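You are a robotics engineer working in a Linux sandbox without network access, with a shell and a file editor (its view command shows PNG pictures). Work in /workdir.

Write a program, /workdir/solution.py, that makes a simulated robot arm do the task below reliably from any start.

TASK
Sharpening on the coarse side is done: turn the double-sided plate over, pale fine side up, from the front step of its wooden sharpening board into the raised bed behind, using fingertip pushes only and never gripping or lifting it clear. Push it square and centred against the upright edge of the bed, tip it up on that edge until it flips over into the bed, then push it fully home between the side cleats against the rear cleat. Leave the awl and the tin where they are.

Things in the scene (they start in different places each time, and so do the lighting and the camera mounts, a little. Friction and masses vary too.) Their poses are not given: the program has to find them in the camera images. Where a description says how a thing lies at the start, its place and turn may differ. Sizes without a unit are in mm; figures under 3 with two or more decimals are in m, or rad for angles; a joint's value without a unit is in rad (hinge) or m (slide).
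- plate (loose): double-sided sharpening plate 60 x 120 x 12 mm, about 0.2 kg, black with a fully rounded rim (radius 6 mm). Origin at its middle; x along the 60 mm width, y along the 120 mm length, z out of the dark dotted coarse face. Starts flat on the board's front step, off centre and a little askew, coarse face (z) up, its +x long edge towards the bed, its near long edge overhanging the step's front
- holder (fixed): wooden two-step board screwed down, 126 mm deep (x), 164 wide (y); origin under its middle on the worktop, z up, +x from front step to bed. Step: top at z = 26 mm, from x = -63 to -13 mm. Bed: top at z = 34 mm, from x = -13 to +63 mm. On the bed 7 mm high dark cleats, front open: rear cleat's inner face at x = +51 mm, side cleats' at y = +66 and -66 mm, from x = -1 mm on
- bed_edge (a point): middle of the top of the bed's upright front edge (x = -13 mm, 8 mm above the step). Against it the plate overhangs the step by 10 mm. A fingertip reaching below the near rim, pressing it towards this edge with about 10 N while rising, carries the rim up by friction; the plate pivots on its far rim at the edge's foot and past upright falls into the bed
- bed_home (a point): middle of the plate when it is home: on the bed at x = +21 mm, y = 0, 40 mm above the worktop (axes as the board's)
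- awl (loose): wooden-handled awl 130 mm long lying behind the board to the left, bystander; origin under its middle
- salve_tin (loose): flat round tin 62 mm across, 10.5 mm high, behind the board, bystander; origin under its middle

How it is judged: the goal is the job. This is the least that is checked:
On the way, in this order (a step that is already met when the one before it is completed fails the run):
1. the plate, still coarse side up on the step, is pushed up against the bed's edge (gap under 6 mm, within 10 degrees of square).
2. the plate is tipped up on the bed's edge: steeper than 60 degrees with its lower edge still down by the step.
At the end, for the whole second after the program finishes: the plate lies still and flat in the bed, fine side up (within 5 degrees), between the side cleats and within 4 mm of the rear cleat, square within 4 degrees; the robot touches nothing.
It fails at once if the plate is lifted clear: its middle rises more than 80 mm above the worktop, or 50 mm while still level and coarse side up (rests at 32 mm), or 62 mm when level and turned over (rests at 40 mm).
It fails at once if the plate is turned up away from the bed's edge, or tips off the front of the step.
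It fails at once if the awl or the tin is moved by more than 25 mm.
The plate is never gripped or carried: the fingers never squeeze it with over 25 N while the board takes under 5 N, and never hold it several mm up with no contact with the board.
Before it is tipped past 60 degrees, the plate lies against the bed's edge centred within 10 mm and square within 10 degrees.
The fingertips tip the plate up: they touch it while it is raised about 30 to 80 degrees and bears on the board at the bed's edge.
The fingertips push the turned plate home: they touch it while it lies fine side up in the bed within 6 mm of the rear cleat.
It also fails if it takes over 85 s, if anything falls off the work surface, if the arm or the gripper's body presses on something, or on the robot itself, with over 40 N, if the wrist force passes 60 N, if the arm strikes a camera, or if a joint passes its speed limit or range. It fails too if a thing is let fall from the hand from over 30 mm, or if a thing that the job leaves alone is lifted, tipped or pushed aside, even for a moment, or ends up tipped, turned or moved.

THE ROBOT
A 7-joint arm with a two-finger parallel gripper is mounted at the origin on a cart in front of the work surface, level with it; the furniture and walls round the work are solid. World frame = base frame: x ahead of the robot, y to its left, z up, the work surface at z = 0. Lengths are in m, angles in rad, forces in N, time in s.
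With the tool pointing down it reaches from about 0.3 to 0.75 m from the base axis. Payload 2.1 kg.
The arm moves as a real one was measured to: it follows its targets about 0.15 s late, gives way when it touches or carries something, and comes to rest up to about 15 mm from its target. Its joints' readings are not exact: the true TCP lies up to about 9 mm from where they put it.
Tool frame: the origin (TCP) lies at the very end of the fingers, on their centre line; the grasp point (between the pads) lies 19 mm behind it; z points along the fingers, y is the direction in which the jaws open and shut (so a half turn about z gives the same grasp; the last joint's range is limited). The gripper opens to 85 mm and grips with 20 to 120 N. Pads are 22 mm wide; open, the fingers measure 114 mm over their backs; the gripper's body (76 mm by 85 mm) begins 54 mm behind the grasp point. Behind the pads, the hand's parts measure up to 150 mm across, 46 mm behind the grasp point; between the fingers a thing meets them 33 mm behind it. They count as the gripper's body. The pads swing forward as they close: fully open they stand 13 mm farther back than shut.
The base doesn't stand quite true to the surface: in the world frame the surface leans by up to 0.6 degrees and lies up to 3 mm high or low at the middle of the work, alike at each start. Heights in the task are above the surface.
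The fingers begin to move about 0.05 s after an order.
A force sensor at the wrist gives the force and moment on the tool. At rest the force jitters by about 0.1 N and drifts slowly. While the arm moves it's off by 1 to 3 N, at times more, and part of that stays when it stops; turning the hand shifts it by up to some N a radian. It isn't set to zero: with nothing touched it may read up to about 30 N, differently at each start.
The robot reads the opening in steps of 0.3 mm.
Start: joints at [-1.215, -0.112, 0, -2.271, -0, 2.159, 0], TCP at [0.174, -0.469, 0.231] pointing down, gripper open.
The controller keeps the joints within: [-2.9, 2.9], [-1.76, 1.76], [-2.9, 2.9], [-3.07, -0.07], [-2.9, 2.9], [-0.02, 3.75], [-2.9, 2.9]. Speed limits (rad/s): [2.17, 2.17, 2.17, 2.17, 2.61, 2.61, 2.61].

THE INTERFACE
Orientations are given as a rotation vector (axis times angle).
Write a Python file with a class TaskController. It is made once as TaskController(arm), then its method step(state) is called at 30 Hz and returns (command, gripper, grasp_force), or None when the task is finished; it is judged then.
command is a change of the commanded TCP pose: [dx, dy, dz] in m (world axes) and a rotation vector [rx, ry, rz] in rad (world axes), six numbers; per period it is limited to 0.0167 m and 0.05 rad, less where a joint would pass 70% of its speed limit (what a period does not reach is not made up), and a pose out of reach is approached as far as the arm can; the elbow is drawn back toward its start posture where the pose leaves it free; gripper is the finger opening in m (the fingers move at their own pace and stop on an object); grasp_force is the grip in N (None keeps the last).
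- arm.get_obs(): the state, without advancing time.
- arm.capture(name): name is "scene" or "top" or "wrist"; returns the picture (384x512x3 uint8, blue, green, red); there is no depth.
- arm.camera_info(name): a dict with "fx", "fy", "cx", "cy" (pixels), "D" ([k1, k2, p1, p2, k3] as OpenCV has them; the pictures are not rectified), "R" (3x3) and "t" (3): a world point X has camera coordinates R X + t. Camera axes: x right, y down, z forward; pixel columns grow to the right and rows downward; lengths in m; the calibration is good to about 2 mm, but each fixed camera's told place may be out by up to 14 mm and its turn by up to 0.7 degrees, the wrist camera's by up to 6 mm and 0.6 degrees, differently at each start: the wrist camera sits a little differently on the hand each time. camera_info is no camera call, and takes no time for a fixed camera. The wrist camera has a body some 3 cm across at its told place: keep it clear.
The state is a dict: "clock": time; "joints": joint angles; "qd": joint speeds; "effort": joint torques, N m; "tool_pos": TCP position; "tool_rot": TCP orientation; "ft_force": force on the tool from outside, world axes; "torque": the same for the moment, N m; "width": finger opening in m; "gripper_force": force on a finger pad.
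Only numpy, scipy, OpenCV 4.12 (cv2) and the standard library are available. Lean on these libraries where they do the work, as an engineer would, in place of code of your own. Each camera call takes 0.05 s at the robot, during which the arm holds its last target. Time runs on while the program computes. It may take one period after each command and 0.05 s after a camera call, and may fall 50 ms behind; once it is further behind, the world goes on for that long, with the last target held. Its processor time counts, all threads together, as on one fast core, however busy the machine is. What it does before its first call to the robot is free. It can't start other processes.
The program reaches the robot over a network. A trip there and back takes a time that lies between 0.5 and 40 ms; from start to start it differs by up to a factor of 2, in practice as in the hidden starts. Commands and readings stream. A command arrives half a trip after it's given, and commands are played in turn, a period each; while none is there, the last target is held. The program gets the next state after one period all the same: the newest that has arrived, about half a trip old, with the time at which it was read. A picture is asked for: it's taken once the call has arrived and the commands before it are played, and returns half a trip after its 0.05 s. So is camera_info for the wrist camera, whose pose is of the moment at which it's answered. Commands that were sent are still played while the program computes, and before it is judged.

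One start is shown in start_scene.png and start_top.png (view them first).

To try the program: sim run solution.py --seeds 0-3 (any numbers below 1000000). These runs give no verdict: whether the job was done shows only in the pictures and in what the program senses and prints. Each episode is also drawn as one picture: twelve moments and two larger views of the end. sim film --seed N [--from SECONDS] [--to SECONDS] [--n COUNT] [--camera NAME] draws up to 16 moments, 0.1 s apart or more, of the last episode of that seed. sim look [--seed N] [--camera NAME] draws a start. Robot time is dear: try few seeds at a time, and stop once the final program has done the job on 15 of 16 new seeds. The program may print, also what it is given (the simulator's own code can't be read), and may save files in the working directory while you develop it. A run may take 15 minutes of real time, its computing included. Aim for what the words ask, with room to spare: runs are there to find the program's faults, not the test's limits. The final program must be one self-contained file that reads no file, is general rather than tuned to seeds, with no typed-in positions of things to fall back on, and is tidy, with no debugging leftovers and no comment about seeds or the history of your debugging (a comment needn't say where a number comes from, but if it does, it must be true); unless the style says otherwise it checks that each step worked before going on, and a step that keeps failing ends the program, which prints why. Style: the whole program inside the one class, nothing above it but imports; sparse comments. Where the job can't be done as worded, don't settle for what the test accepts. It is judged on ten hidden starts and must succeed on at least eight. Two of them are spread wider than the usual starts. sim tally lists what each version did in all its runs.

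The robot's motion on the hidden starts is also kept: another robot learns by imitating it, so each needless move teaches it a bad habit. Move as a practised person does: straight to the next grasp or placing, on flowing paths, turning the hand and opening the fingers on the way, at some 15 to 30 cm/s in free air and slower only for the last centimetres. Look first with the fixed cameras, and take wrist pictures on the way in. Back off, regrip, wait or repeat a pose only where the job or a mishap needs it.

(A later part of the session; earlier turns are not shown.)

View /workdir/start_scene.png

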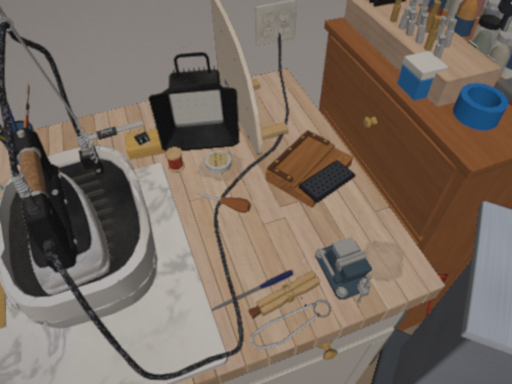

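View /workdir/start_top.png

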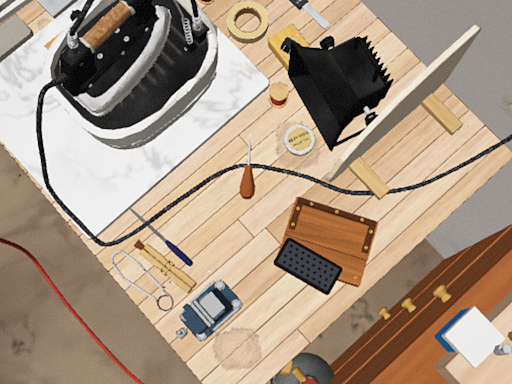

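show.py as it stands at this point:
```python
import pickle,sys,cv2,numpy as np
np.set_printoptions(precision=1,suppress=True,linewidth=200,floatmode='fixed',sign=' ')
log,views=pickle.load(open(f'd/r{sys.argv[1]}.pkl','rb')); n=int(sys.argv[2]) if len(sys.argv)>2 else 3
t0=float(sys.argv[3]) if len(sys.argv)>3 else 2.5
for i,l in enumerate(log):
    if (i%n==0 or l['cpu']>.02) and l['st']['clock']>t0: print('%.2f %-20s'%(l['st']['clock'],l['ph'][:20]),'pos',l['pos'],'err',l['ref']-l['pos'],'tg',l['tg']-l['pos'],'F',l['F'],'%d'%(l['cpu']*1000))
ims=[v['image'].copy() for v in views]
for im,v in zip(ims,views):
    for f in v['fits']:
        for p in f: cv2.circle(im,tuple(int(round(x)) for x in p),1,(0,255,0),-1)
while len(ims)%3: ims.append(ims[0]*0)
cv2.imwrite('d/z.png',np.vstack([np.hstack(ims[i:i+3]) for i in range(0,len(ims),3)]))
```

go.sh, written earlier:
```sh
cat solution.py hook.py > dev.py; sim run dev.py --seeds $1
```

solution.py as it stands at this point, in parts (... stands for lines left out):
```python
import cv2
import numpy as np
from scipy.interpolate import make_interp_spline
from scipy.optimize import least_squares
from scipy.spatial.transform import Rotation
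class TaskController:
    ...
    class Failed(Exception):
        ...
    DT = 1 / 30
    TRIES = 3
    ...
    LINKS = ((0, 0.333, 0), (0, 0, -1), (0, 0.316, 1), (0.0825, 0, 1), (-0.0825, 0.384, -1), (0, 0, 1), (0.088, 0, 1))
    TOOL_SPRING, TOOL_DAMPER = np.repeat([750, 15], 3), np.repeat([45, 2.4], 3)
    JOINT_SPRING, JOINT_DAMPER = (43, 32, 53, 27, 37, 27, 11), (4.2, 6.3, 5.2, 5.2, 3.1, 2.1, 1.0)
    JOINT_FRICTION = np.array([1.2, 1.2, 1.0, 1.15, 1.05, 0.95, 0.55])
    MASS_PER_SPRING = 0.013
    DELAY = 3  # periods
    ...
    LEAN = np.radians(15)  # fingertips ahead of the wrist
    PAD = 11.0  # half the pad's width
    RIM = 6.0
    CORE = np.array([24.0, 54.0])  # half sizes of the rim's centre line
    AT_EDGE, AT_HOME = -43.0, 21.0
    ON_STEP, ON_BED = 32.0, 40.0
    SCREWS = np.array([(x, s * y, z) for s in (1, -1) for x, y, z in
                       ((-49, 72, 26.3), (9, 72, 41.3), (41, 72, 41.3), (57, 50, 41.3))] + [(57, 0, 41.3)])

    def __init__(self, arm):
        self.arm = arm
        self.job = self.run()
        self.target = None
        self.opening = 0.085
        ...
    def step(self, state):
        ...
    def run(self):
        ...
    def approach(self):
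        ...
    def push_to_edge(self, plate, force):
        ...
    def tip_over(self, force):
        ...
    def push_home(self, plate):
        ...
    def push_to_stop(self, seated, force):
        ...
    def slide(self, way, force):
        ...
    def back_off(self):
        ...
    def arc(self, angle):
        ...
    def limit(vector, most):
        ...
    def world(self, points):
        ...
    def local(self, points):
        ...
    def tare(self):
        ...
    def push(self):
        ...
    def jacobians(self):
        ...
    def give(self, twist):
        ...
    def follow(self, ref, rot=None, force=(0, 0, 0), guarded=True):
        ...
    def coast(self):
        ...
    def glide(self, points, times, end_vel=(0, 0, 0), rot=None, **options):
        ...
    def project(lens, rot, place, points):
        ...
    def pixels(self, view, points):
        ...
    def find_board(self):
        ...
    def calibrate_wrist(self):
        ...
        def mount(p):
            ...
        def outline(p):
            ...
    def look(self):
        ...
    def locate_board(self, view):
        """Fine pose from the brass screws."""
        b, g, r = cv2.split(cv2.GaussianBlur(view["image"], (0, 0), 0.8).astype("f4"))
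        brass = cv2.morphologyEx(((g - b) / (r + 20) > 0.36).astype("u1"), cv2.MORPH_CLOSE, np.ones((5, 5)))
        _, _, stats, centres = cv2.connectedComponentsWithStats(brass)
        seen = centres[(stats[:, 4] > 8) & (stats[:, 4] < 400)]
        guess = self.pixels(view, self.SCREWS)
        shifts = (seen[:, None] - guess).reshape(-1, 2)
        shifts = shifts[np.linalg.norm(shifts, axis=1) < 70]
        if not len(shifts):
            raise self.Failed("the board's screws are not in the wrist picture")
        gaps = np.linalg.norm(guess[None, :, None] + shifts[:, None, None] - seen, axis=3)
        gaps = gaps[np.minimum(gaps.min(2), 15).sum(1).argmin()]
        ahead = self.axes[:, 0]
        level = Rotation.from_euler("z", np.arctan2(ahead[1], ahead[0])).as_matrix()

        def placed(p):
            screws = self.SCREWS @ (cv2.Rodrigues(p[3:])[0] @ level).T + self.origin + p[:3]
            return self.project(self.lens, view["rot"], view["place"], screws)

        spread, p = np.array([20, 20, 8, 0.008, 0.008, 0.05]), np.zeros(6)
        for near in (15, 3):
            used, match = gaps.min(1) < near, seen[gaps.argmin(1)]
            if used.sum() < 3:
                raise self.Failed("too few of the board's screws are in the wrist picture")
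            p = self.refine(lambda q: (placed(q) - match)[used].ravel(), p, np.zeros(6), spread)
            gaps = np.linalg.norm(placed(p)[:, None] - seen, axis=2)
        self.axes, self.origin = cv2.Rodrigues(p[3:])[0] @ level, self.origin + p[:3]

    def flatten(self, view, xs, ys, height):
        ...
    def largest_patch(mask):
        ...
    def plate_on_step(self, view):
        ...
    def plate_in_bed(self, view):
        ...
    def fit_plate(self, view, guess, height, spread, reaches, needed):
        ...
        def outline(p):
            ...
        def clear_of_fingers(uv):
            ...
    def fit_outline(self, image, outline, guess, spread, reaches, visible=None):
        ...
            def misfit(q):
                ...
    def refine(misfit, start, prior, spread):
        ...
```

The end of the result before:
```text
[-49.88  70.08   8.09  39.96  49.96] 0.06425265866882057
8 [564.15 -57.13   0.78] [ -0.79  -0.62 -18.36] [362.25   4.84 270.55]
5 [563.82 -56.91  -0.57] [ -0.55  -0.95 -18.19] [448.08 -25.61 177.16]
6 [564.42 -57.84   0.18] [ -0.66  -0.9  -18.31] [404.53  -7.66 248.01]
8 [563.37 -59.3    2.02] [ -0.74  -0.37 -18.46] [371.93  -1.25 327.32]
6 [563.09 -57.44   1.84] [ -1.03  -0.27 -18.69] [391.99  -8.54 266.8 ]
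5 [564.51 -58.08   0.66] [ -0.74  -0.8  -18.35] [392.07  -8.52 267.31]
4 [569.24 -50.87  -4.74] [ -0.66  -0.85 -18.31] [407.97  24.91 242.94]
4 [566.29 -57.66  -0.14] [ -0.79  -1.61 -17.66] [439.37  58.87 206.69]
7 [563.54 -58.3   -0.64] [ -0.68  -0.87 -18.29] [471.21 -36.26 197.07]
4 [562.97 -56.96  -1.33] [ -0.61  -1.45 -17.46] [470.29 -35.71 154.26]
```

```bash
cd /workdir; sed -i 's/((-49, 72, 26.3), (9, 72, 41.3), (41, 72, 41.3)/((-50, 70, 26.3), (8, 72, 41.3), (40, 72, 41.3)/; s/20, 20, 8, 0.008, 0.008, 0.05/20, 20, 8, 0.015, 0.015, 0.05/' solution.py; bash go.sh 1-3; python3 show.py 1 3 0
```

View /workdir/d/z.png

```text
seed 1: ran (24.78 s)
  peaks (forces smoothed over 0.04 s; joint_speed as a share of its limit): {'wrist_N': 8.27, 'joint_speed': 0.35}
  printed:
     0.0 fit [-4.48 -2.94  2.79  0.2 ] 30
     board moved [ 18.89 -19.66   1.12] [542.73 -13.69   1.49] [-0.38 -0.7   5.68]
     2.9 fit [-56.28  -4.27  -6.58] 89
     stop [ 0.74 -0.23 -0.45] [ 4.05 -0.08  0.58]
     6.0 fit [-44.32   0.02   1.  ] 15
     board moved [-0.12 -0.88 -2.15] [542.73 -14.58  -0.66] [-0.34 -0.8   5.78]
     8.5 fit [-5.68  2.64  0.05] 75
     stop [ 1.91 -0.51  0.61] [ 4.5  -0.73 -0.38]
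     board moved [ 0.22 -0.33  0.89] [542.96 -14.89   0.24] [-0.23 -0.8   5.87]
     12.7 fit [ 21.32 -17.37   0.33] 40
    Try 1: the plate is not home
     board moved [-2.69  0.82  4.78] [540.22 -14.31   5.03] [0.04 0.15 4.92]
     14.9 fit [20.54  1.1   1.37] 77
    Try 2: the fingertips missed the plate's rim
     board moved [ 1.04 -0.89 -1.37] [541.35 -15.08   3.66] [ 0.26 -0.11  5.5 ]
     19.4 fit [16.31  2.02  0.53] 75
     stop [ 5.26 -0.74  2.26] [ 3.57  0.72 -0.01]
     board moved [ 1.43 -0.15 -3.77] [542.84 -15.09  -0.09] [-0.17 -0.76  5.93]
     23.4 fit [21.38  2.09  0.02] 77
    LOG 1
seed 2: ran (28.17 s)
  peaks (forces smoothed over 0.04 s; joint_speed as a share of its limit): {'wrist_N': 7.65, 'joint_speed': 0.68}
  printed:
     0.0 fit [-6.49  2.5   1.22 -0.67] 29
     board moved [-1.17 -2.16 -0.64] [548.28 -81.75  -0.64] [ -0.46  -0.25 -16.05]
     2.8 fit [-55.12  13.34 -11.68] 95
     stop [ 0.4  -0.26 -0.62] [ 3.97 -0.08  0.85]
     6.3 fit [-44.36   2.5   -0.15] 20
     board moved [-0.48 -1.31 -0.44] [547.47 -82.88  -1.08] [ -0.15  -0.65 -15.87]
     8.8 fit [-6.16  1.35  0.06] 77
     stop [2.01 0.38 0.5 ] [4.75 0.19 1.25]
     board moved [ 0.51 -0.34  0.62] [547.86 -83.34  -0.45] [ -0.15  -0.51 -15.87]
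     13.1 fit [ 21.34 -17.34  -0.01] 43
    Try 1: the plate is not home
     board moved [ 0.11 -0.01  0.69] [547.96 -83.38   0.24] [ -0.12  -0.41 -15.81]
     15.3 fit [21.69  2.92  0.06] 77
     stop [ 1.09  0.3  -1.08] [3.04 0.14 1.73]
     board moved [-0.04 -0.16 -0.57] [547.88 -83.53  -0.33] [ -0.2   -0.53 -15.82]
     18.9 fit [ 21.41 -17.48   0.06] 45
    Try 2: the plate is not home
     board moved [0.2  0.01 0.39] [548.07 -83.58   0.06] [ -0.13  -0.51 -15.82]
     21.1 fit [21.7   3.05  0.04] 77
     stop [ 1.03  0.21 -1.13] [3.49 0.19 1.05]
     board moved [-0.26  0.19 -0.29] [547.88 -83.33  -0.23] [ -0.06  -0.71 -15.72]
     24.8 fit [ 21.4  -17.36   0.01] 44
    Try 3: the plate is not home
    Stopped: the job failed 3 times
    LOG 2
seed 3: ran (30.3 s)
  peaks (forces smoothed over 0.04 s; joint_speed as a share of its limit): {'wrist_N': 16.14, 'joint_speed': 0.32}
  printed:
     0.0 fit [-1.6   1.44  4.76  0.17] 27
     board moved [ 3.68  9.66 -0.02] [534.32 -82.61  -0.09] [-0.63 -0.52 -3.85]
     2.6 fit [-57.26  -3.97 -10.3 ] 96
     stop [ 0.94 -0.02 -0.12] [3.63 0.7  0.62]
     6.2 fit [-43.47   4.29   0.36] 16
     6.9 fit [-43.57  -1.11   0.42] 16
     board moved [ 0.15  0.7  -1.17] [534.53 -81.93  -1.26] [-0.41 -0.79 -3.8 ]
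     9.4 fit [-5.66 -4.19 -0.05] 65
     stop [ 1.77 -0.38  0.48] [ 4.71  0.14 -0.03]
     board moved [ 0.29 -0.73  0.62] [534.76 -82.67  -0.64] [-0.49 -0.7  -3.86]
     13.6 fit [ 21.46 -22.81   0.03] 26
    Try 1: the plate is not home
     board moved [ 0.16 -1.04  0.68] [534.84 -83.71   0.05] [-0.7  -0.65 -3.96]
     15.8 fit [21.68 -3.88  0.05] 78
     stop [ 1.18 -0.09 -0.76] [ 3.81 -0.34  0.53]
     board moved [ 0.12  0.94 -0.88] [535.04 -82.79  -0.83] [-0.46 -0.89 -3.8 ]
     19.4 fit [ 21.37 -23.74   0.01] 25
    Try 2: the plate is not home
     board moved [ 0.08 -0.79  0.89] [535.06 -83.58   0.07] [-0.47 -0.68 -3.83]
     21.6 fit [ 21.68 -17.74   0.72] 50
     stop [ 0.67 -0.11 -1.04] [3.36 0.02 0.8 ]
     board moved [-0.24  0.99 -0.5 ] [534.89 -82.57  -0.44] [-0.36 -0.84 -3.71]
     26.9 fit [ 21.43 -17.52   0.28] 39
    Try 3: the plate is not home
    Stopped: the job failed 3 times
    LOG 3
seed 1 drawn, picture: /workdir/pics/film_17_1.png
seed 2 drawn, picture: /workdir/pics/film_17_2.png
seed 3 drawn, picture: /workdir/pics/film_17_3.png
3 run
0.26 approach/glide       pos [-372.1 -453.7  229.8] err [ 0.0  0.0 -0.0] tg [ 5.8  4.6  0.2] F [ 0.0 -0.1  0.0] 1
0.36 approach/glide       pos [-372.1 -453.5  229.5] err [ 0.4  0.5  0.2] tg [ 10.4  11.3   0.7] F [ 0.1  0.2 -0.4] 0
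0.46 approach/glide       pos [-370.6 -451.8  228.0] err [ 0.4  1.4  1.8] tg [ 14.3  19.9   3.1] F [ 0.7  0.5 -0.1] 2
0.56 approach/glide       pos [-366.6 -446.7  226.6] err [-0.2  1.8  3.1] tg [ 17.3  28.6   5.5] F [-0.2  0.1 -0.5] 0
0.66 approach/glide       pos [-359.6 -437.4  226.6] err [-1.7  1.8  3.0] tg [ 19.3  36.8   5.7] F [-0.2  0.5  0.7] 2
0.76 approach/glide       pos [-351.1 -424.0  227.7] err [-2.2  1.8  1.8] tg [ 22.2  44.5   4.3] F [-0.3 -0.2  1.1] 1
0.86 approach/glide       pos [-341.4 -406.7  228.7] err [-1.4  1.9  0.6] tg [ 26.4  51.5   2.8] F [ 0.5  0.0  0.5] 0
0.96 approach/glide       pos [-329.5 -385.3  228.7] err [-0.4  2.0  0.2] tg [ 30.6  57.6   2.2] F [-1.1  0.2  0.4] 2
1.06 approach/glide       pos [-314.9 -360.3  228.0] err [-0.0  2.0  0.3] tg [ 33.3  62.0   2.1] F [ 1.1  0.1 -1.1] 2
1.16 approach/glide       pos [-298.0 -332.1  227.2] err [-0.0  1.9  0.2] tg [ 34.8  64.9   1.6] F [ 0.7 -0.0  1.2] 0
1.26 approach/glide       pos [-280.1 -301.6  226.5] err [ 0.4  1.9 -0.2] tg [ 36.1  66.1   0.3] F [-0.8 -2.1 -0.2] 2
1.36 approach/glide       pos [-261.8 -269.4  225.6] err [ 1.4  2.0 -0.8] tg [37.6 65.9 -1.5] F [-1.8 -1.5 -1.2] 2
1.46 approach/glide       pos [-243.2 -236.4  224.2] err [ 2.6  2.0 -1.4] tg [38.9 64.2 -3.4] F [-2.0 -3.4  0.4] 0
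1.56 approach/glide       pos [-224.5 -203.3  222.3] err [ 3.7  2.0 -1.7] tg [39.5 61.2 -5.4] F [-0.5 -2.8 -0.7] 2
1.66 approach/glide       pos [-206.0 -171.4  219.9] err [ 4.7  2.5 -2.1] tg [39.3 58.1 -7.4] F [ 3.3 -1.8 -4.6] 0
1.76 approach/glide       pos [-188.5 -145.3  219.7] err [ 5.6  7.2 -5.2] tg [ 37.7  58.4 -12.5] F [ 2.8  0.3 -5.3] 1
1.86 approach/glide       pos [-171.9 -114.9  215.9] err [ 6.2  5.4 -5.4] tg [ 38.9  49.9 -18.2] F [-1.1 -4.2 -3.7] 3
1.96 approach/glide       pos [-157.2  -86.4  210.3] err [ 7.1  2.8 -4.1] tg [ 36.9  41.7 -18.6] F [-0.9 -4.7 -0.5] 1
2.06 approach/glide       pos [-143.6  -63.9  203.4] err [ 7.1  2.9 -2.2] tg [ 33.9  36.2 -17.3] F [-0.1 -4.6 -1.3] 0
2.16 approach/glide       pos [-132.2  -45.3  194.8] err [ 7.0  3.3  0.8] tg [ 32.8  30.9 -12.9] F [-1.7 -4.8  0.1] 1
2.26 approach/glide       pos [-121.4  -29.6  187.9] err [ 5.4  2.9  1.6] tg [ 27.3  24.5 -12.7] F [-1.8 -5.1 -0.3] 2
2.36 approach/glide       pos [-111.0  -16.6  183.6] err [ 1.9  1.3 -0.7] tg [ 17.8  14.5 -16.9] F [-1.1 -4.7 -1.6] 0
2.46 approach/glide       pos [-103.5   -7.0  177.8] err [-0.9 -0.4 -2.0] tg [  7.4   5.7 -21.0] F [-1.2 -4.5 -1.4] 0
2.56 approach/glide       pos [-100.7   -1.7  168.7] err [-0.9 -1.0 -0.4] tg [  6.0   5.7 -18.9] F [-1.1 -5.1 -0.4] 0
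2.66 approach/glide       pos [-100.2    1.1  159.1] err [-0.2 -1.6  1.5] tg [  5.4   1.3 -16.4] F [-1.1 -4.6 -1.5] 1
2.83                      pos [-117.0   25.9  145.6] err [ 0.0 -2.6  7.2] tg [ 5.4 -1.5 -9.4] F [-1.0 -4.6 -0.8] 35
2.87 push_to_edge/glide   pos [-117.0   25.6  143.5] err [-0.0 -2.4  6.5] tg [ 5.6 -0.6 -9.9] F [-0.8 -4.1 -0.3] 32
2.93 push_to_edge/glide   pos [-116.7   25.4  140.5] err [-0.4 -2.1  4.2] tg [  6.0  -1.3 -14.2] F [-0.5 -4.1 -1.0] 1
3.03 push_to_edge/glide   pos [-115.8   25.1  137.1] err [-1.3 -1.9 -0.7] tg [  6.0  -6.5 -26.0] F [-1.3 -3.9 -1.5] 2
3.13 push_to_edge/glide   pos [-115.5   24.6  130.9] err [-1.2 -2.6 -4.6] tg [  7.5 -11.9 -36.4] F [-0.6 -4.7 -2.4] 2
3.23 push_to_edge/glide   pos [-116.7   21.2  119.3] err [ 0.8 -2.0 -5.4] tg [ 11.1 -13.6 -41.6] F [-1.3 -5.2 -0.6] 1
3.33 push_to_edge/glide   pos [-117.1   15.4  104.2] err [ 2.5 -0.3 -4.9] tg [ 18.0 -13.1 -42.3] F [-0.7 -4.2 -0.8] 0
3.43 push_to_edge/glide   pos [-116.9    9.6   86.9] err [ 3.8  0.8 -3.7] tg [ 20.3  -6.0 -39.4] F [-0.7 -3.8 -1.3] 0
3.53 push_to_edge/glide   pos [-113.4    5.7   70.5] err [ 1.8 -0.1 -3.5] tg [ 16.6  -7.5 -35.7] F [ 1.2 -3.6 -0.7] 0
3.63 push_to_edge/glide   pos [-108.1    5.0   55.2] err [-2.3 -3.3 -3.4] tg [  9.8  -9.3 -29.6] F [-1.8 -4.4  0.1] 2
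3.73 push_to_edge/glide   pos [-106.0    1.3   40.4] err [-3.3 -2.3 -1.5] tg [  7.6  -2.6 -20.5] F [-1.8 -4.8 -0.2] 0
3.83 push_to_edge/glide   pos [-106.7   -3.5   27.8] err [-1.7  1.3  1.1] tg [  9.0   3.2 -10.8] F [-0.8 -3.1  0.1] 1
3.93 push_to_edge/glide   pos [-106.6   -2.8   19.4] err [-0.9  0.6  2.7] tg [10.4  2.4 -3.4] F [ 0.0 -4.0  0.8] 2
4.03 push_to_edge/glide   pos [-105.0   -0.4   15.4] err [-1.1 -1.2  2.7] tg [10.9 -1.0  0.2] F [-0.7 -4.6 -0.0] 1
4.13 push_to_edge/glide   pos [-102.5    0.8   15.0] err [-1.6 -1.8  1.5] tg [ 6.0 -0.5 -1.1] F [-0.9 -4.6 -0.6] 0
4.23 push_to_edge/push_to pos [-99.4  -0.2  16.2] err [-2.0 -0.6 -0.2] tg [ 4.9  0.9 -3.8] F [-0.3  0.6 -0.0] 0
4.33 push_to_edge/push_to pos [-97.6  -1.2  16.7] err [-0.8  0.4 -0.7] tg [ 6.0  2.2 -4.6] F [-0.0  0.4 -0.6] 2
4.43 push_to_edge/push_to pos [-96.1  -1.5  16.1] err [ 0.6  0.7 -0.1] tg [ 7.7  2.7 -3.9] F [ 0.1  0.5 -0.4] 0
4.53 push_to_edge/push_to pos [-93.6  -1.0  15.3] err [ 1.2  0.2  0.7] tg [ 8.2  2.0 -2.7] F [ 0.0  0.3 -0.5] 0
4.63 push_to_edge/push_to pos [-90.7  -0.3  14.8] err [ 1.0 -0.5  1.2] tg [ 7.5  1.0 -1.8] F [-0.2  0.3 -0.3] 2
4.73 push_to_edge/push_to pos [-87.5  -0.2  14.9] err [ 0.4 -0.7  1.1] tg [ 6.2  0.6 -1.6] F [ 0.0  0.2 -0.3] 0
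4.83 push_to_edge/push_to pos [-85.1  -0.4  15.0] err [ 0.2 -0.4  1.0] tg [ 5.2  0.8 -1.4] F [ 0.2  0.3  0.1] 2
4.93 push_to_edge/push_to pos [-83.4  -1.0  14.9] err [ 0.4  0.1  1.1] tg [ 4.9  1.4 -1.1] F [ 0.4  0.5  0.3] 2
5.03 push_to_edge/push_to pos [-82.1  -1.2  15.0] err [ 0.5  0.4  1.0] tg [ 5.0  1.7 -0.9] F [ 0.5  0.7  0.2] 2
5.13 push_to_edge/push_to pos [-80.9  -1.1  15.1] err [ 0.6  0.3  0.9] tg [10.1 -0.3  2.7] F [ 0.3  0.4  0.3] 1
5.23 push_to_edge/push_to pos [-79.7  -1.1  15.5] err [-0.6  0.2  0.5] tg [12.0 -1.2  3.0] F [ 2.8 -0.2  0.4] 2
5.33 push_to_edge/slide/g pos [-79.4  -1.1  15.6] err [-0.9  0.2  0.4] tg [11.7 -0.8  3.1] F [ 5.8  0.0  0.7] 0
5.43 push_to_edge/slide/g pos [-79.4  -1.0  15.6] err [-0.9  0.3  0.4] tg [11.6 -0.0  3.5] F [ 6.0  0.4  0.6] 2
5.53 push_to_edge/slide/g pos [-79.4  -1.1  15.7] err [-1.0  0.5  0.4] tg [ 10.9   0.6   4.1] F [ 6.6  0.1  0.4] 2
5.63 push_to_edge/slide/g pos [-79.3  -1.1  15.6] err [-1.0  0.8  0.4] tg [ 10.0   0.1   4.7] F [ 7.0 -0.0  0.3] 1
5.73 push_to_edge/slide/g pos [-79.4  -1.1  15.6] err [-1.0  1.0  0.5] tg [ 9.3 -0.9  5.0] F [ 7.1  0.1 -0.1] 2
5.83 push_to_edge/slide   pos [-79.4  -1.1  15.5] err [-0.9  1.1  0.5] tg [ 9.3 -0.5  5.2] F [ 6.5  0.4 -0.2] 0
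5.93 push_to_edge/slide   pos [-79.4  -1.0  15.5] err [-0.9  1.0  0.5] tg [ 9.2 -0.2  5.3] F [ 6.5  0.8 -0.3] 0
6.00 tip_over             pos [-79.4  -1.0  15.5] err [-0.9  1.0  0.5] tg [ 7.8  0.2  7.0] F [ 6.8  1.0 -0.5] 29
6.12 tip_over             pos [-79.4  -1.0  15.5] err [-0.9  1.0  0.5] tg [  4.7   1.0  10.7] F [ 6.4  1.1 -0.5] 0
6.22 tip_over             pos [-79.4  -0.9  15.5] err [-0.9  0.9  0.8] tg [  2.5   2.0  15.9] F [ 6.5  1.3 -0.7] 0
6.32 tip_over             pos [-79.5  -1.0  16.3] err [-0.9  1.0  1.5] tg [  2.9   3.2  18.7] F [ 5.5  0.7  1.3] 0
6.42 tip_over             pos [-79.4  -1.0  19.5] err [-0.9  1.0  0.8] tg [  3.1   3.8  19.0] F [ 5.4  1.1  0.4] 0
6.52 tip_over             pos [-79.0  -0.4  24.2] err [-1.0  0.4 -0.5] tg [  3.1   3.2  17.7] F [ 5.5  1.8  0.1] 2
6.62 tip_over             pos [-78.2   0.0  29.5] err [-1.3 -0.0 -1.6] tg [  2.9   3.0  15.3] F [ 5.0  1.0 -0.1] 0
6.72 tip_over             pos [-76.9   0.2  34.5] err [-1.5 -0.2 -2.0] tg [  6.0   2.2  12.9] F [ 4.3  2.0 -0.8] 1
6.82 tip_over             pos [-75.5   1.0  39.0] err [-1.5 -1.0 -1.5] tg [  5.9   1.4  11.7] F [ 2.2  0.9  0.4] 0
6.92 tip_over             pos [-73.8   1.2  42.7] err [-1.2 -1.2 -0.3] tg [  4.7   0.9  12.1] F [ 3.8  0.6 -0.7] 0
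7.02 tip_over             pos [-72.2   1.3  45.9] err [-0.3 -1.3  1.4] tg [  5.0   0.5  13.3] F [ 2.9  0.9 -0.9] 0
7.12 tip_over             pos [-70.0   1.1  49.7] err [ 0.4 -1.1  2.0] tg [  5.2   0.4  13.4] F [ 2.2 -0.6 -0.7] 2
7.22 tip_over             pos [-66.8   0.9  54.2] err [ 0.3 -0.9  1.4] tg [  4.8   0.4  11.7] F [ 0.5  0.1  0.5] 7
7.32 tip_over/glide       pos [-63.1   0.7  58.8] err [-0.2 -0.7  0.2] tg [ 3.8  0.4  9.7] F [ 0.5  0.8  0.1] 0
7.42 tip_over/glide       pos [-60.2   0.6  62.3] err [-0.2 -0.6 -0.5] tg [ 5.3  0.4  7.9] F [ 0.2  0.4  0.1] 2
7.52 tip_over/glide       pos [-57.7   0.4  64.8] err [ 0.6 -0.4 -0.5] tg [ 11.3   0.4   1.1] F [ 0.6  0.4  0.0] 2
7.62 tip_over/glide       pos [-54.2   0.4  67.1] err [ 1.1 -0.4 -0.9] tg [14.3  0.2 -1.8] F [ 0.8  0.4  0.6] 2
7.72 tip_over/glide       pos [-49.3   0.4  69.4] err [ 1.1 -0.4 -1.8] tg [15.9  0.0 -4.9] F [ 0.6  0.4 -1.0] 1
7.82 tip_over/glide       pos [-43.2   0.5  70.1] err [ 0.6 -0.5 -2.1] tg [15.7 -0.4 -6.6] F [ 1.0  0.1 -1.6] 0
7.92 tip_over/glide       pos [-36.7   0.5  69.3] err [ 0.2 -0.5 -1.4] tg [14.4 -0.6 -6.6] F [ 0.7  0.6 -0.9] 0
8.02 tip_over/glide       pos [-30.4   0.3  67.5] err [-0.2 -0.3 -0.3] tg [12.1 -0.6 -5.2] F [ 0.1 -0.2 -0.9] 1
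8.12 tip_over/glide       pos [-24.7   0.1  65.6] err [-0.5 -0.1  0.7] tg [ 9.1 -0.4 -3.4] F [-0.3  0.1 -0.4] 0
8.22 tip_over/glide       pos [-20.0  -0.2  64.3] err [-0.7  0.2  1.2] tg [ 5.8 -0.2 -1.7] F [-0.4 -0.1  0.4] 0
8.32 tip_over/glide       pos [-16.6  -0.2  63.6] err [-0.9  0.2  1.1] tg [ 2.6 -0.1 -0.6] F [ 0.1  0.4 -0.1] 2
8.42 tip_over/glide       pos [-14.8  -0.2  63.5] err [-0.9  0.2  0.7] tg [ 0.7  0.3 -0.3] F [-0.3  0.3 -0.5] 1
8.52 push_home/glide      pos [-14.0   0.8  65.9] err [-0.8  0.1  0.3] tg [ 0.4  0.8 -0.5] F [ 0.1  0.3 -0.4] 72
8.69 push_home/glide      pos [-14.0   0.8  65.9] err [-0.8  0.1  0.3] tg [-8.4  0.5  5.3] F [ 0.1  0.4 -0.3] 0
8.79 push_home/glide      pos [-14.2   0.9  65.8] err [-1.8  0.1  0.2] tg [-17.4   1.1   4.5] F [-0.9  0.3 -0.9] 0
8.89 push_home/glide      pos [-18.4   1.2  64.3] err [-1.8 -0.0  1.0] tg [-22.7   1.3   4.1] F [-0.7  0.8  0.1] 0
8.99 push_home/glide      pos [-27.4   2.0  62.2] err [-0.1 -0.5  1.4] tg [-21.4   0.9   3.0] F [-0.4  0.7  0.0] 0
9.09 push_home/glide      pos [-38.0   2.5  60.5] err [ 1.2 -0.6  0.5] tg [-16.4  -0.4  -0.2] F [ 0.1  0.6  0.2] 0
9.19 push_home/glide      pos [-47.5   3.5  58.6] err [ 1.3 -1.2 -1.5] tg [-8.1 -2.1 -6.8] F [-0.2  0.2 -0.9] 0
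9.29 push_home/glide      pos [-54.7   3.4  55.8] err [ 1.0 -0.8 -3.3] tg [  0.8  -2.4 -13.8] F [-0.2 -0.3 -0.4] 30
9.39 push_home/glide      pos [-59.1   2.6  52.0] err [ 1.0  0.2 -4.6] tg [  7.4  -1.6 -15.3] F [ 0.7  0.4 -0.3] 0
9.49 push_home/glide      pos [-60.3   2.2  46.1] err [ 1.0  0.5 -3.6] tg [ 14.7  -1.6 -12.6] F [-0.2 -0.0 -0.0] 1
9.59 push_home/glide      pos [-60.2   2.3  39.6] err [ 2.0  0.4 -0.9] tg [16.4 -0.8 -6.0] F [ 1.1 -0.1 -0.2] 2
9.69 push_home/glide      pos [-55.6   1.5  35.6] err [-0.2  1.1  1.1] tg [ 7.4  1.3 -2.0] F [-0.5  0.6 -0.1] 1
< truncated lines 180-188 >
... 0.4 -0.4 -0.3] 2
10.69 push_home/push_to_st pos [-27.7   2.4  35.7] err [ 0.0  0.2  0.2] tg [ 6.1  0.3 -2.1] F [ 0.8 -0.1 -0.5] 0
10.79 push_home/push_to_st pos [-25.4   2.6  35.8] err [ 0.0 -0.0  0.2] tg [ 5.4  0.0 -1.9] F [ 0.7 -0.8 -0.4] 0
10.89 push_home/push_to_st pos [-23.5   2.7  35.8] err [ 0.1 -0.1  0.2] tg [ 4.8 -0.1 -1.8] F [ 0.6 -0.6 -0.3] 0
10.99 push_home/push_to_st pos [-21.9   2.6  35.8] err [ 0.1 -0.0  0.2] tg [ 4.5 -0.1 -1.7] F [ 0.5 -0.3 -0.4] 1
11.09 push_home/push_to_st pos [-20.5   2.5  35.8] err [ 0.1  0.1  0.2] tg [ 3.3 -0.1 -0.1] F [ 0.9 -0.3 -0.3] 2
11.19 push_home/push_to_st pos [-19.4   2.4  35.8] err [-0.2  0.2  0.2] tg [ 9.6 -0.1  1.5] F [ 1.1 -0.4 -0.6] 2
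11.29 push_home/push_to_st pos [-18.3   2.2  36.3] err [-1.3  0.4 -0.3] tg [ 10.8   0.2   1.2] F [ 1.3 -0.5  0.4] 0
11.39 push_home/glide      pos [-17.7   2.1  36.5] err [-1.9  0.5 -0.5] tg [ 1.3  0.3 -2.2] F [ 4.4 -0.4  0.5] 0
11.49 push_home/glide      pos [-17.9   2.2  36.1] err [-1.9  0.4 -0.3] tg [-3.2  0.0 -2.2] F [ 4.0 -0.1 -1.7] 0
11.59 push_home/glide      pos [-18.8   2.3  35.5] err [-1.8  0.3 -0.4] tg [-7.1  0.7  2.0] F [-0.1 -0.6 -0.3] 1
11.69 push_home/glide      pos [-21.9   2.8  33.7] err [-0.5 -0.2  0.8] tg [-8.4  0.4 11.0] F [ 0.4 -0.4  0.2] 1
11.79 push_home/glide      pos [-25.6   3.6  32.1] err [ 0.9 -1.0  2.9] tg [-12.4   0.6  20.4] F [ 0.1 -1.1  0.5] 2
11.89 push_home/glide      pos [-27.3   3.0  35.0] err [-0.1 -0.4  3.1] tg [-13.5   1.4  28.8] F [ 0.3 -1.3 -0.2] 0
11.99 push_home/glide      pos [-27.9   3.1  42.8] err [-1.9 -0.4  2.0] tg [-15.5   1.7  33.5] F [-0.2  0.5  0.7] 0
12.09 push_home/glide      pos [-28.8   2.8  54.6] err [-2.9 -0.2  0.3] tg [-16.2   2.4  34.1] F [-0.8 -0.6  1.3] 6
12.19 push_home/glide      pos [-30.8   2.4  68.5] err [-2.2  0.2 -0.8] tg [-14.6   1.9  31.4] F [ 0.7 -0.9 -0.8] 2
12.29 push_home/glide      pos [-33.3   2.6  82.7] err [-0.5 -0.0 -1.1] tg [-11.7   0.1  26.0] F [-0.1 -0.4 -0.4] 0
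12.32 push_home/glide      pos [-34.0   2.8  87.2] err [ 0.1 -0.2 -1.1] tg [-10.6  -0.1  23.8] F [-0.2  0.2  0.1] 22
12.39 push_home/glide      pos [-35.0   3.0  95.7] err [ 1.1 -0.4 -1.1] tg [-7.8 -0.8 18.7] F [-0.1  0.2 -0.5] 0
12.49 push_home/glide      pos [-35.8   3.4 106.4] err [ 1.9 -0.8 -1.1] tg [-2.6 -2.5 10.6] F [ 0.8 -0.5 -1.2] 0
12.59 push_home/glide      pos [-36.0   3.5 113.3] err [ 2.3 -0.9 -1.1] tg [-0.1 -3.2  4.1] F [-0.2 -1.1 -0.9] 2
12.69 push_home/glide      pos [-35.9   2.9 116.1] err [ 2.2 -0.3 -0.7] tg [ 0.7 -1.2  2.4] F [ 0.6 -0.7 -1.0] 1
12.72 back_off/glide       pos [-35.8   3.2 115.6] err [-0.0  0.0  0.0] tg [-2.5  0.3  2.6] F [ 0.1 -0.3 -0.2] 69
12.88 back_off/glide       pos [-34.9   2.6 116.5] err [-0.9  0.6 -0.9] tg [-5.1  1.4  1.6] F [ 0.0 -0.5 -0.1] 0
12.97 back_off/glide       pos [-34.9   2.6 116.6] err [-1.0  0.6 -1.0] tg [-11.4   2.3   2.1] F [ 0.0 -0.4 -0.1] 1
13.07 back_off/glide       pos [-35.6   2.8 116.1] err [-0.9  0.5 -0.1] tg [-13.1   3.2   4.6] F [-0.3 -0.7 -0.7] 0
13.18 back_off/glide       pos [-38.5   3.1 114.5] err [ 0.7  0.1  2.3] tg [-12.6   3.0   9.7] F [-0.0 -1.0 -0.3] 1
13.28 back_off/glide       pos [-41.8   3.4 114.6] err [ 1.8 -0.0  3.8] tg [-12.1   3.1  14.0] F [-0.1 -0.8  0.4] 0
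13.38 back_off/glide       pos [-43.5   3.1 117.8] err [ 0.7  0.2  2.9] tg [-14.1   3.5  14.9] F [ 0.0 -0.9 -0.0] 0
13.47 back_off/glide       pos [-45.5   3.0 122.7] err [-0.7  0.3  1.1] tg [-16.1   3.7  14.1] F [ 0.4 -0.1 -0.2] 0
13.57 back_off/glide       pos [-48.8   3.1 127.6] err [-1.0  0.2 -0.0] tg [-16.4   3.5  13.5] F [ 0.1 -0.2 -0.5] 2
13.68 back_off/glide       pos [-53.0   3.1 132.0] err [-0.4 -0.0 -0.1] tg [-15.2   3.4  13.8] F [-0.0 -0.2 -0.1] 0
13.78 back_off/glide       pos [-57.1   2.9 136.4] err [ 0.3 -0.1  0.4] tg [-13.5   3.3  14.5] F [-0.0 -0.2 -0.0] 0
13.88 back_off/glide       pos [-60.3   2.5 141.3] err [ 0.5 -0.0  0.6] tg [-12.2   2.9  14.5] F [-0.1 -0.2 -0.2] 2
13.97 back_off/glide       pos [-62.8   2.2 146.6] err [ 0.3 -0.1  0.4] tg [-11.6   1.9  13.5] F [ 0.1 -0.6 -0.3] 0
14.07 back_off/glide       pos [-64.9   1.9 151.9] err [ 0.1 -0.2  0.0] tg [-11.0   0.3  11.9] F [-0.0 -0.4 -0.2] 1
14.18 back_off/glide       pos [-66.7   1.9 156.8] err [ 0.1 -0.5 -0.2] tg [-10.4  -2.3  10.1] F [-0.3 -0.5 -0.9] 0
14.28 back_off/glide       pos [-68.3   1.6 160.9] err [ 0.4 -0.6 -0.2] tg [-9.3 -3.2  8.5] F [ 0.3 -0.5 -0.6] 0
14.38 back_off/glide       pos [-69.6   0.5 164.2] err [ 0.8  0.2 -0.2] tg [-7.2  0.8  6.9] F [ 0.5 -0.5 -0.6] 0
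14.47 back_off/glide       pos [-70.4  -0.5 166.8] err [ 1.0  0.9 -0.2] tg [-5.4  2.0  5.6] F [ 0.5 -0.6 -0.0] 0
14.57 back_off/glide       pos [-70.8  -0.3 168.6] err [ 1.0  0.5 -0.1] tg [-4.1  1.0  4.6] F [ 0.3 -0.8 -0.1] 0
14.68 back_off/glide       pos [-71.0  -0.2 169.5] err [ 1.1  0.3 -0.0] tg [-3.2  0.9  3.9] F [-0.0 -0.5 -0.1] 0
14.78 back_off/glide       pos [-71.0  -0.2 169.9] err [ 1.0  0.2  0.0] tg [-2.9  0.9  3.8] F [ 0.0 -0.5 -0.0] 2
14.92                      pos [-71.1  -1.3 164.0] err [ 1.0  0.2  0.1] tg [-2.9  1.0  4.0] F [ 0.2 -0.5 -0.1] 43
14.95 push_home/glide      pos [-71.1  -1.3 164.0] err [ 1.0  0.2  0.1] tg [-2.5  1.0  3.8] F [ 0.1 -0.4 -0.1] 23
15.05 push_home/glide      pos [-71.1  -1.1 164.0] err [ 1.0  0.1  0.0] tg [11.7 -0.7 -3.8] F [ 0.2 -0.6 -0.1] 1
15.15 push_home/glide      pos [-71.0  -0.9 164.0] err [ 1.4 -0.1 -0.7] tg [ 16.9  -0.1 -10.7] F [ 0.4 -0.2 -0.1] 0
15.25 push_home/glide      pos [-69.3  -0.7 163.1] err [ 1.2 -0.4 -2.8] tg [ 21.0   0.8 -20.3] F [ 0.6 -0.5 -0.6] 0
15.35 push_home/glide      pos [-65.3  -0.3 158.5] err [ 0.3 -0.6 -4.0] tg [ 23.2   1.5 -28.4] F [-0.0 -0.0 -1.2] 0
15.45 push_home/glide      pos [-60.5   0.1 148.9] err [ 0.1 -0.9 -3.5] tg [ 25.1   2.1 -32.7] F [ 0.9 -0.4 -1.1] 0
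15.55 push_home/glide      pos [-54.9   0.6 135.7] err [ 0.2 -1.2 -2.2] tg [ 25.7   1.0 -34.3] F [ 0.8 -0.7 -0.7] 0
15.65 push_home/glide      pos [-48.5   1.6 121.0] err [-0.0 -2.0 -1.5] tg [ 24.5  -0.4 -34.4] F [ 0.8 -0.7 -0.0] 2
15.75 push_home/glide      pos [-41.9   1.8 105.8] err [-0.5 -2.0 -1.7] tg [ 21.5  -0.8 -33.3] F [-0.0 -1.2  0.9] 0
15.85 push_home/glide      pos [-36.1   1.6  90.5] err [-0.9 -1.6 -1.7] tg [ 17.5  -0.8 -30.2] F [ 0.1 -0.4 -0.5] 1
15.95 push_home/glide      pos [-31.8   0.8  75.4] err [-1.0 -0.6 -1.2] tg [ 13.4  -0.3 -24.8] F [-0.4  0.1 -0.3] 0
16.05 push_home/glide      pos [-29.2  -0.1  61.8] err [-1.0  0.4 -0.3] tg [  9.9   2.0 -17.9] F [ 0.2 -0.1  0.7] 1
16.15 push_home/glide      pos [-27.8  -0.4  50.6] err [-1.3  0.8  0.7] tg [  7.0  -0.0 -10.9] F [ 0.2 -0.1  0.2] 0
16.25 push_home/glide      pos [-27.5   0.8  42.7] err [-1.7 -0.4  1.3] tg [ 6.3 -1.4 -5.3] F [ 0.1 -1.0  0.7] 0
16.35 push_home/glide      pos [-27.8   1.0  38.1] err [-1.8 -0.5  1.3] tg [ 7.8 -0.5 -2.1] F [ 0.5 -0.4  0.1] 2
16.45 push_home/glide      pos [-27.8   0.5  36.3] err [-1.7 -0.1  0.7] tg [ 9.2 -0.1 -1.4] F [ 0.2 -0.4  0.0] 0
16.55 push_home/glide      pos [-27.1   0.5  36.1] err [-1.2 -0.1  0.0] tg [ 5.7 -0.0 -3.1] F [ 0.6 -0.6 -0.0] 0
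16.65 push_home/push_to_st pos [-25.2   0.3  36.4] err [-0.9  0.1 -0.4] tg [ 4.6  0.5 -4.0] F [-0.2 -0.2 -0.5] 0
16.75 push_home/push_to_st pos [-23.3  -0.0  35.9] err [-0.4  0.4  0.1] tg [ 3.8  0.7 -3.2] F [-0.1 -0.1 -0.5] 2
16.85 push_home/push_to_st pos [-22.0   0.1  34.8] err [ 0.2  0.2  1.2] tg [ 3.9  0.6 -1.5] F [-0.4  0.3  0.2] 1
16.95 push_home/push_to_st pos [-20.9   0.1  34.2] err [ 0.5  0.3  1.8] tg [ 3.5  0.7  1.2] F [-0.2 -0.1 -0.2] 2
17.05 push_home/push_to_st pos [-19.4   0.0  34.5] err [-0.2  0.3  1.5] tg [ 9.5  0.3  2.6] F [-0.2  0.1 -0.0] 1
17.15 push_home/push_to_st pos [-17.2   0.1  35.9] err [-2.4  0.2  0.1] tg [ 9.8 -0.0  1.4] F [-0.2 -0.5  0.4] 2
17.25 push_home/push_to_st pos [-12.8  -0.0  38.5] err [-6.8  0.4 -2.5] tg [ 6.7  0.9 -2.1] F [-0.3 -0.2  0.2] 0
17.35 back_off/glide       pos [-9.5 -0.4 40.1] err [-1.9  0.2 -0.8] tg [ 0.3  0.6 -3.7] F [-0.5  0.3  0.1] 0
17.45 back_off/glide       pos [-9.0 -0.3 39.8] err [-2.5  0.1 -0.6] tg [-6.1  0.4 -1.8] F [ 4.5  0.8 -7.1] 1
17.55 back_off/glide       pos [-9.2 -0.4 39.8] err [-2.8  0.2 -0.6] tg [-9.9  0.3  3.4] F [ 3.4 -0.3 -7.5] 2
17.65 back_off/glide       pos [-9.8 -0.4 39.9] err [-3.3  0.2 -0.6] tg [-13.2   0.3   5.4] F [-1.7  0.1 -2.7] 0
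17.75 back_off/glide       pos [-12.7  -0.1  39.9] err [-2.2 -0.0  0.0] tg [-17.2   0.9   9.0] F [-1.5 -0.2 -2.1] 0
17.85 back_off/glide       pos [-18.3  -0.3  39.8] err [ 0.7  0.1  2.1] tg [-18.1   1.9  15.9] F [-0.8  0.2  0.1] 0
17.95 back_off/glide       pos [-23.5   0.2  41.4] err [ 2.3 -0.3  4.1] tg [-17.5   0.5  24.1] F [-0.1  0.1  1.0] 2
18.05 back_off/glide       pos [-26.7   0.9  47.1] err [ 1.3 -1.0  4.2] tg [-20.4  -2.1  29.6] F [-0.8 -0.6  0.6] 0
18.15 back_off/glide       pos [-29.3   1.0  56.9] err [-1.0 -1.1  2.7] tg [-24.4  -2.3  31.9] F [-0.9 -0.8  0.5] 0
18.25 back_off/glide       pos [-33.8  -0.9  68.7] err [-1.8  0.8  1.4] tg [-26.1  -0.6  33.1] F [-1.0  0.0 -0.6] 1
18.35 back_off/glide       pos [-40.1  -2.2  81.4] err [-0.9  2.1  1.2] tg [-24.7   2.2  34.0] F [-0.9 -0.1 -0.1] 0
18.45 back_off/glide       pos [-46.6  -1.9  94.9] err [ 0.2  1.8  1.5] tg [-22.7   1.0  34.0] F [ 0.0 -0.2 -0.1] 0
18.55 back_off/glide       pos [-52.2  -0.4 109.3] err [ 0.6  0.3  1.4] tg [-20.9  -1.6  31.9] F [ 0.3 -0.2 -0.8] 0
18.65 back_off/glide       pos [-57.1   0.4 123.8] err [ 0.7 -0.4  0.9] tg [-18.9  -2.6  27.8] F [-0.3 -0.4  0.3] 0
18.75 back_off/glide       pos [-61.6  -0.3 137.4] err [ 1.0  0.2  0.4] tg [-16.2  -1.4  22.5] F [-0.1  0.1 -1.3] 0
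18.85 back_off/glide       pos [-65.6  -0.7 148.9] err [ 1.6  0.7  0.1] tg [-13.2  -1.8  16.8] F [-0.7 -0.5 -0.8] 0
18.95 back_off/glide       pos [-68.7  -0.1 158.0] err [ 2.1  0.1 -0.0] tg [-10.1  -2.6  11.3] F [-0.5 -0.2 -0.2] 0
19.05 back_off/glide       pos [-70.8  -0.0 164.5] err [ 2.3  0.0 -0.1] tg [-7.3 -2.0  6.5] F [-0.1 -0.3 -0.2] 2
19.15 back_off/glide       pos [-71.9  -0.3 168.3] err [ 2.4  0.3 -0.2] tg [-5.3 -1.1  3.2] F [-0.2  0.5  0.1] 1
19.25 back_off/glide       pos [-72.2  -0.3 169.8] err [ 2.3  0.3 -0.0] tg [-4.5 -1.3  2.7] F [-0.5  0.2 -0.6] 0
19.40                      pos [-72.5   2.0 171.5] err [ 2.3  0.2  0.2] tg [-4.3 -1.0  3.6] F [-0.6 -0.0 -0.0] 27
19.43 push_home/glide      pos [-72.5   2.0 171.5] err [ 2.3  0.2  0.2] tg [-4.0 -0.8  3.6] F [-0.4 -0.0  0.0] 23
19.53 push_home/glide      pos [-72.5   2.0 171.5] err [ 2.3  0.3  0.2] tg [ 9.8 -2.3 -3.8] F [-0.6  0.0 -0.0] 2
19.63 push_home/glide      pos [-72.5   2.0 171.5] err [ 2.6  0.3 -0.5] tg [17.4 -0.4 -9.4] F [-0.4  0.0  0.0] 1
19.73 push_home/glide      pos [-71.5   1.8 170.4] err [ 3.0  0.5 -2.1] tg [ 22.3   3.2 -18.1] F [ 0.3  0.1 -0.5] 2
19.83 push_home/glide      pos [-67.5   1.4 166.6] err [ 1.5  0.8 -3.9] tg [ 23.5   3.8 -26.9] F [-0.5  0.5 -1.1] 0
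19.93 push_home/glide      pos [-61.7   3.2 158.3] err [-0.5 -1.0 -4.3] tg [ 22.8   0.5 -32.7] F [-0.1  0.3 -0.7] 2
20.03 push_home/glide      pos [-56.3   5.1 145.3] err [-1.1 -3.0 -2.9] tg [ 22.6  -2.9 -34.6] F [ 0.2 -0.4 -0.4] 2
20.13 push_home/glide      pos [-51.2   4.9 130.1] err [-0.8 -2.9 -1.6] tg [ 22.5  -3.4 -34.5] F [ 0.4 -0.8 -0.8] 1
20.23 push_home/glide      pos [-46.1   3.3 114.6] err [-0.5 -1.3 -1.4] tg [ 21.2  -1.5 -33.8] F [-0.8 -1.1 -0.6] 2
20.33 push_home/glide      pos [-40.9   2.0  99.3] err [-0.8 -0.1 -1.9] tg [ 18.4   1.1 -32.0] F [-0.5  0.6 -0.3] 0
20.43 push_home/glide      pos [-36.6   1.9  84.2] err [-1.1 -0.1 -2.0] tg [ 14.7   1.7 -28.2] F [-1.3 -0.6  0.7] 1
20.53 push_home/glide      pos [-33.5   2.6  69.7] err [-1.4 -0.8 -1.3] tg [ 11.0   0.7 -22.2] F [-0.9 -0.5 -0.5] 0
20.63 push_home/glide      pos [-31.9   3.4  56.9] err [-1.7 -1.6 -0.1] tg [  7.5  -3.6 -15.1] F [-0.3  0.4  0.3] 0
20.73 push_home/glide      pos [-31.4   3.6  47.1] err [-1.9 -1.9  0.9] tg [ 5.9 -4.2 -8.6] F [-0.7 -0.3  0.2] 2
20.83 push_home/glide      pos [-31.9   2.2  40.5] err [-1.8 -0.5  1.3] tg [ 6.5 -2.6 -3.9] F [-0.4  0.3  0.1] 0
20.93 push_home/glide      pos [-32.5   0.3  37.1] err [-1.6  1.4  1.1] tg [ 8.6 -0.2 -1.6] F [-0.3  0.4  0.2] 0
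21.03 push_home/glide      pos [-32.3  -0.2  36.0] err [-1.3  1.9  0.5] tg [ 8.2  2.0 -1.9] F [-0.2 -0.0  0.0] 0
21.13 push_home/push_to_st pos [-31.0   0.1  36.2] err [-1.0  1.6 -0.1] tg [ 5.7  2.7 -3.5] F [ 0.1 -0.2  0.1] 2
21.23 push_home/push_to_st pos [-28.6   1.3  36.3] err [-0.9  0.5 -0.3] tg [ 5.5  1.9 -3.9] F [ 0.2  0.1  0.1] 0
21.33 push_home/push_to_st pos [-26.7   2.7  35.5] err [-0.3 -0.9  0.4] tg [ 5.6 -0.3 -2.8] F [-0.3 -0.2 -0.2] 2
21.43 push_home/push_to_st pos [-24.9   2.9  34.7] err [ 0.2 -1.2  1.3] tg [ 5.4 -0.9 -1.5] F [-0.1  0.1 -0.2] 1
21.53 push_home/push_to_st pos [-22.7   2.8  34.5] err [ 0.1 -1.0  1.5] tg [ 4.2 -1.3 -0.9] F [ 0.3 -0.4 -0.2] 0
21.63 push_home/push_to_st pos [-20.8   2.3  34.7] err [-0.1 -0.5  1.3] tg [ 3.5 -1.1 -0.8] F [-0.0 -0.1 -0.0] 0
21.73 push_home/push_to_st pos [-19.8   1.5  35.0] err [ 0.2  0.3  1.0] tg [ 8.1  0.3  1.9] F [ 0.3  0.3 -0.5] 2
21.83 push_home/push_to_st pos [-18.9   1.4  35.5] err [-0.7  0.3  0.5] tg [ 10.8   0.4   2.0] F [ 0.6 -0.1  0.3] 1
21.93 push_home/push_to_st pos [-16.0   1.1  37.3] err [-3.6  0.7 -1.3] tg [ 9.3  0.9 -0.3] F [ 0.2 -0.4  0.4] 0
22.03 push_home/glide      pos [-14.4   1.0  38.2] err [-5.2  0.7 -2.2] tg [-1.1  1.3 -4.2] F [ 3.4  0.5 -1.3] 1
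22.13 push_home/glide      pos [-14.4   1.0  38.1] err [-5.2  0.7 -2.1] tg [-6.1  0.3 -5.4] F [ 3.5  0.3 -3.0] 0
22.23 push_home/glide      pos [-15.4   1.1  37.4] err [-4.9  0.7 -2.0] tg [-10.4   0.5  -3.8] F [-1.5  0.1 -1.1] 0
22.33 push_home/glide      pos [-20.7   2.1  33.7] err [-0.9 -0.3  0.9] tg [-9.9 -0.1  7.8] F [-0.5  0.0 -0.6] 2
22.43 push_home/glide      pos [-26.8   2.3  30.2] err [ 2.9 -0.5  4.4] tg [-10.6   1.4  18.4] F [ 0.0  0.9  0.6] 2
22.53 push_home/glide      pos [-28.8   2.1  31.7] err [ 2.3 -0.3  5.0] tg [-11.3   0.2  27.5] F [ 0.3  0.0  1.1] 0
22.63 push_home/glide      pos [-27.9   2.3  39.2] err [-1.1 -0.5  3.0] tg [-15.2   1.1  32.1] F [ 0.1  0.3  0.3] 0
22.73 push_home/glide      pos [-28.1   1.6  50.5] err [-3.1  0.1  0.7] tg [-17.6  -0.1  33.1] F [-0.6  0.8  0.3] 2
22.83 push_home/glide      pos [-30.2   0.6  63.8] err [-2.5  1.1 -0.5] tg [-15.8   3.2  31.6] F [-0.6 -0.8 -0.4] 0
22.93 push_home/glide      pos [-33.5  -0.6  77.5] err [-0.1  2.3 -0.5] tg [-11.7   5.0  28.0] F [-0.5 -0.1 -0.6] 1
23.03 push_home/glide      pos [-35.4   0.4  90.9] err [ 1.5  1.4 -0.4] tg [-7.9  0.5 21.6] F [-0.3 -0.1  0.1] 0
23.13 push_home/glide      pos [-36.0   2.5 102.6] err [ 2.1 -0.8 -0.5] tg [-2.0 -3.1 13.7] F [ 0.3 -0.7  0.5] 0
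23.23 push_home/glide      pos [-36.5   1.8 111.0] err [ 2.7 -0.1 -0.7] tg [ 0.2  0.3  6.1] F [-0.3 -0.1 -0.8] 1
23.33 push_home/glide      pos [-36.2   0.0 115.4] err [ 2.6  1.7 -0.7] tg [ 1.0  3.4  2.2] F [ 0.4  0.1 -0.8] 0
23.40                      pos [-35.6  -0.5 120.6] err [ 1.8  1.7 -1.0] tg [ 0.3  3.5  1.9] F [-0.4  0.4  0.0] 55
```

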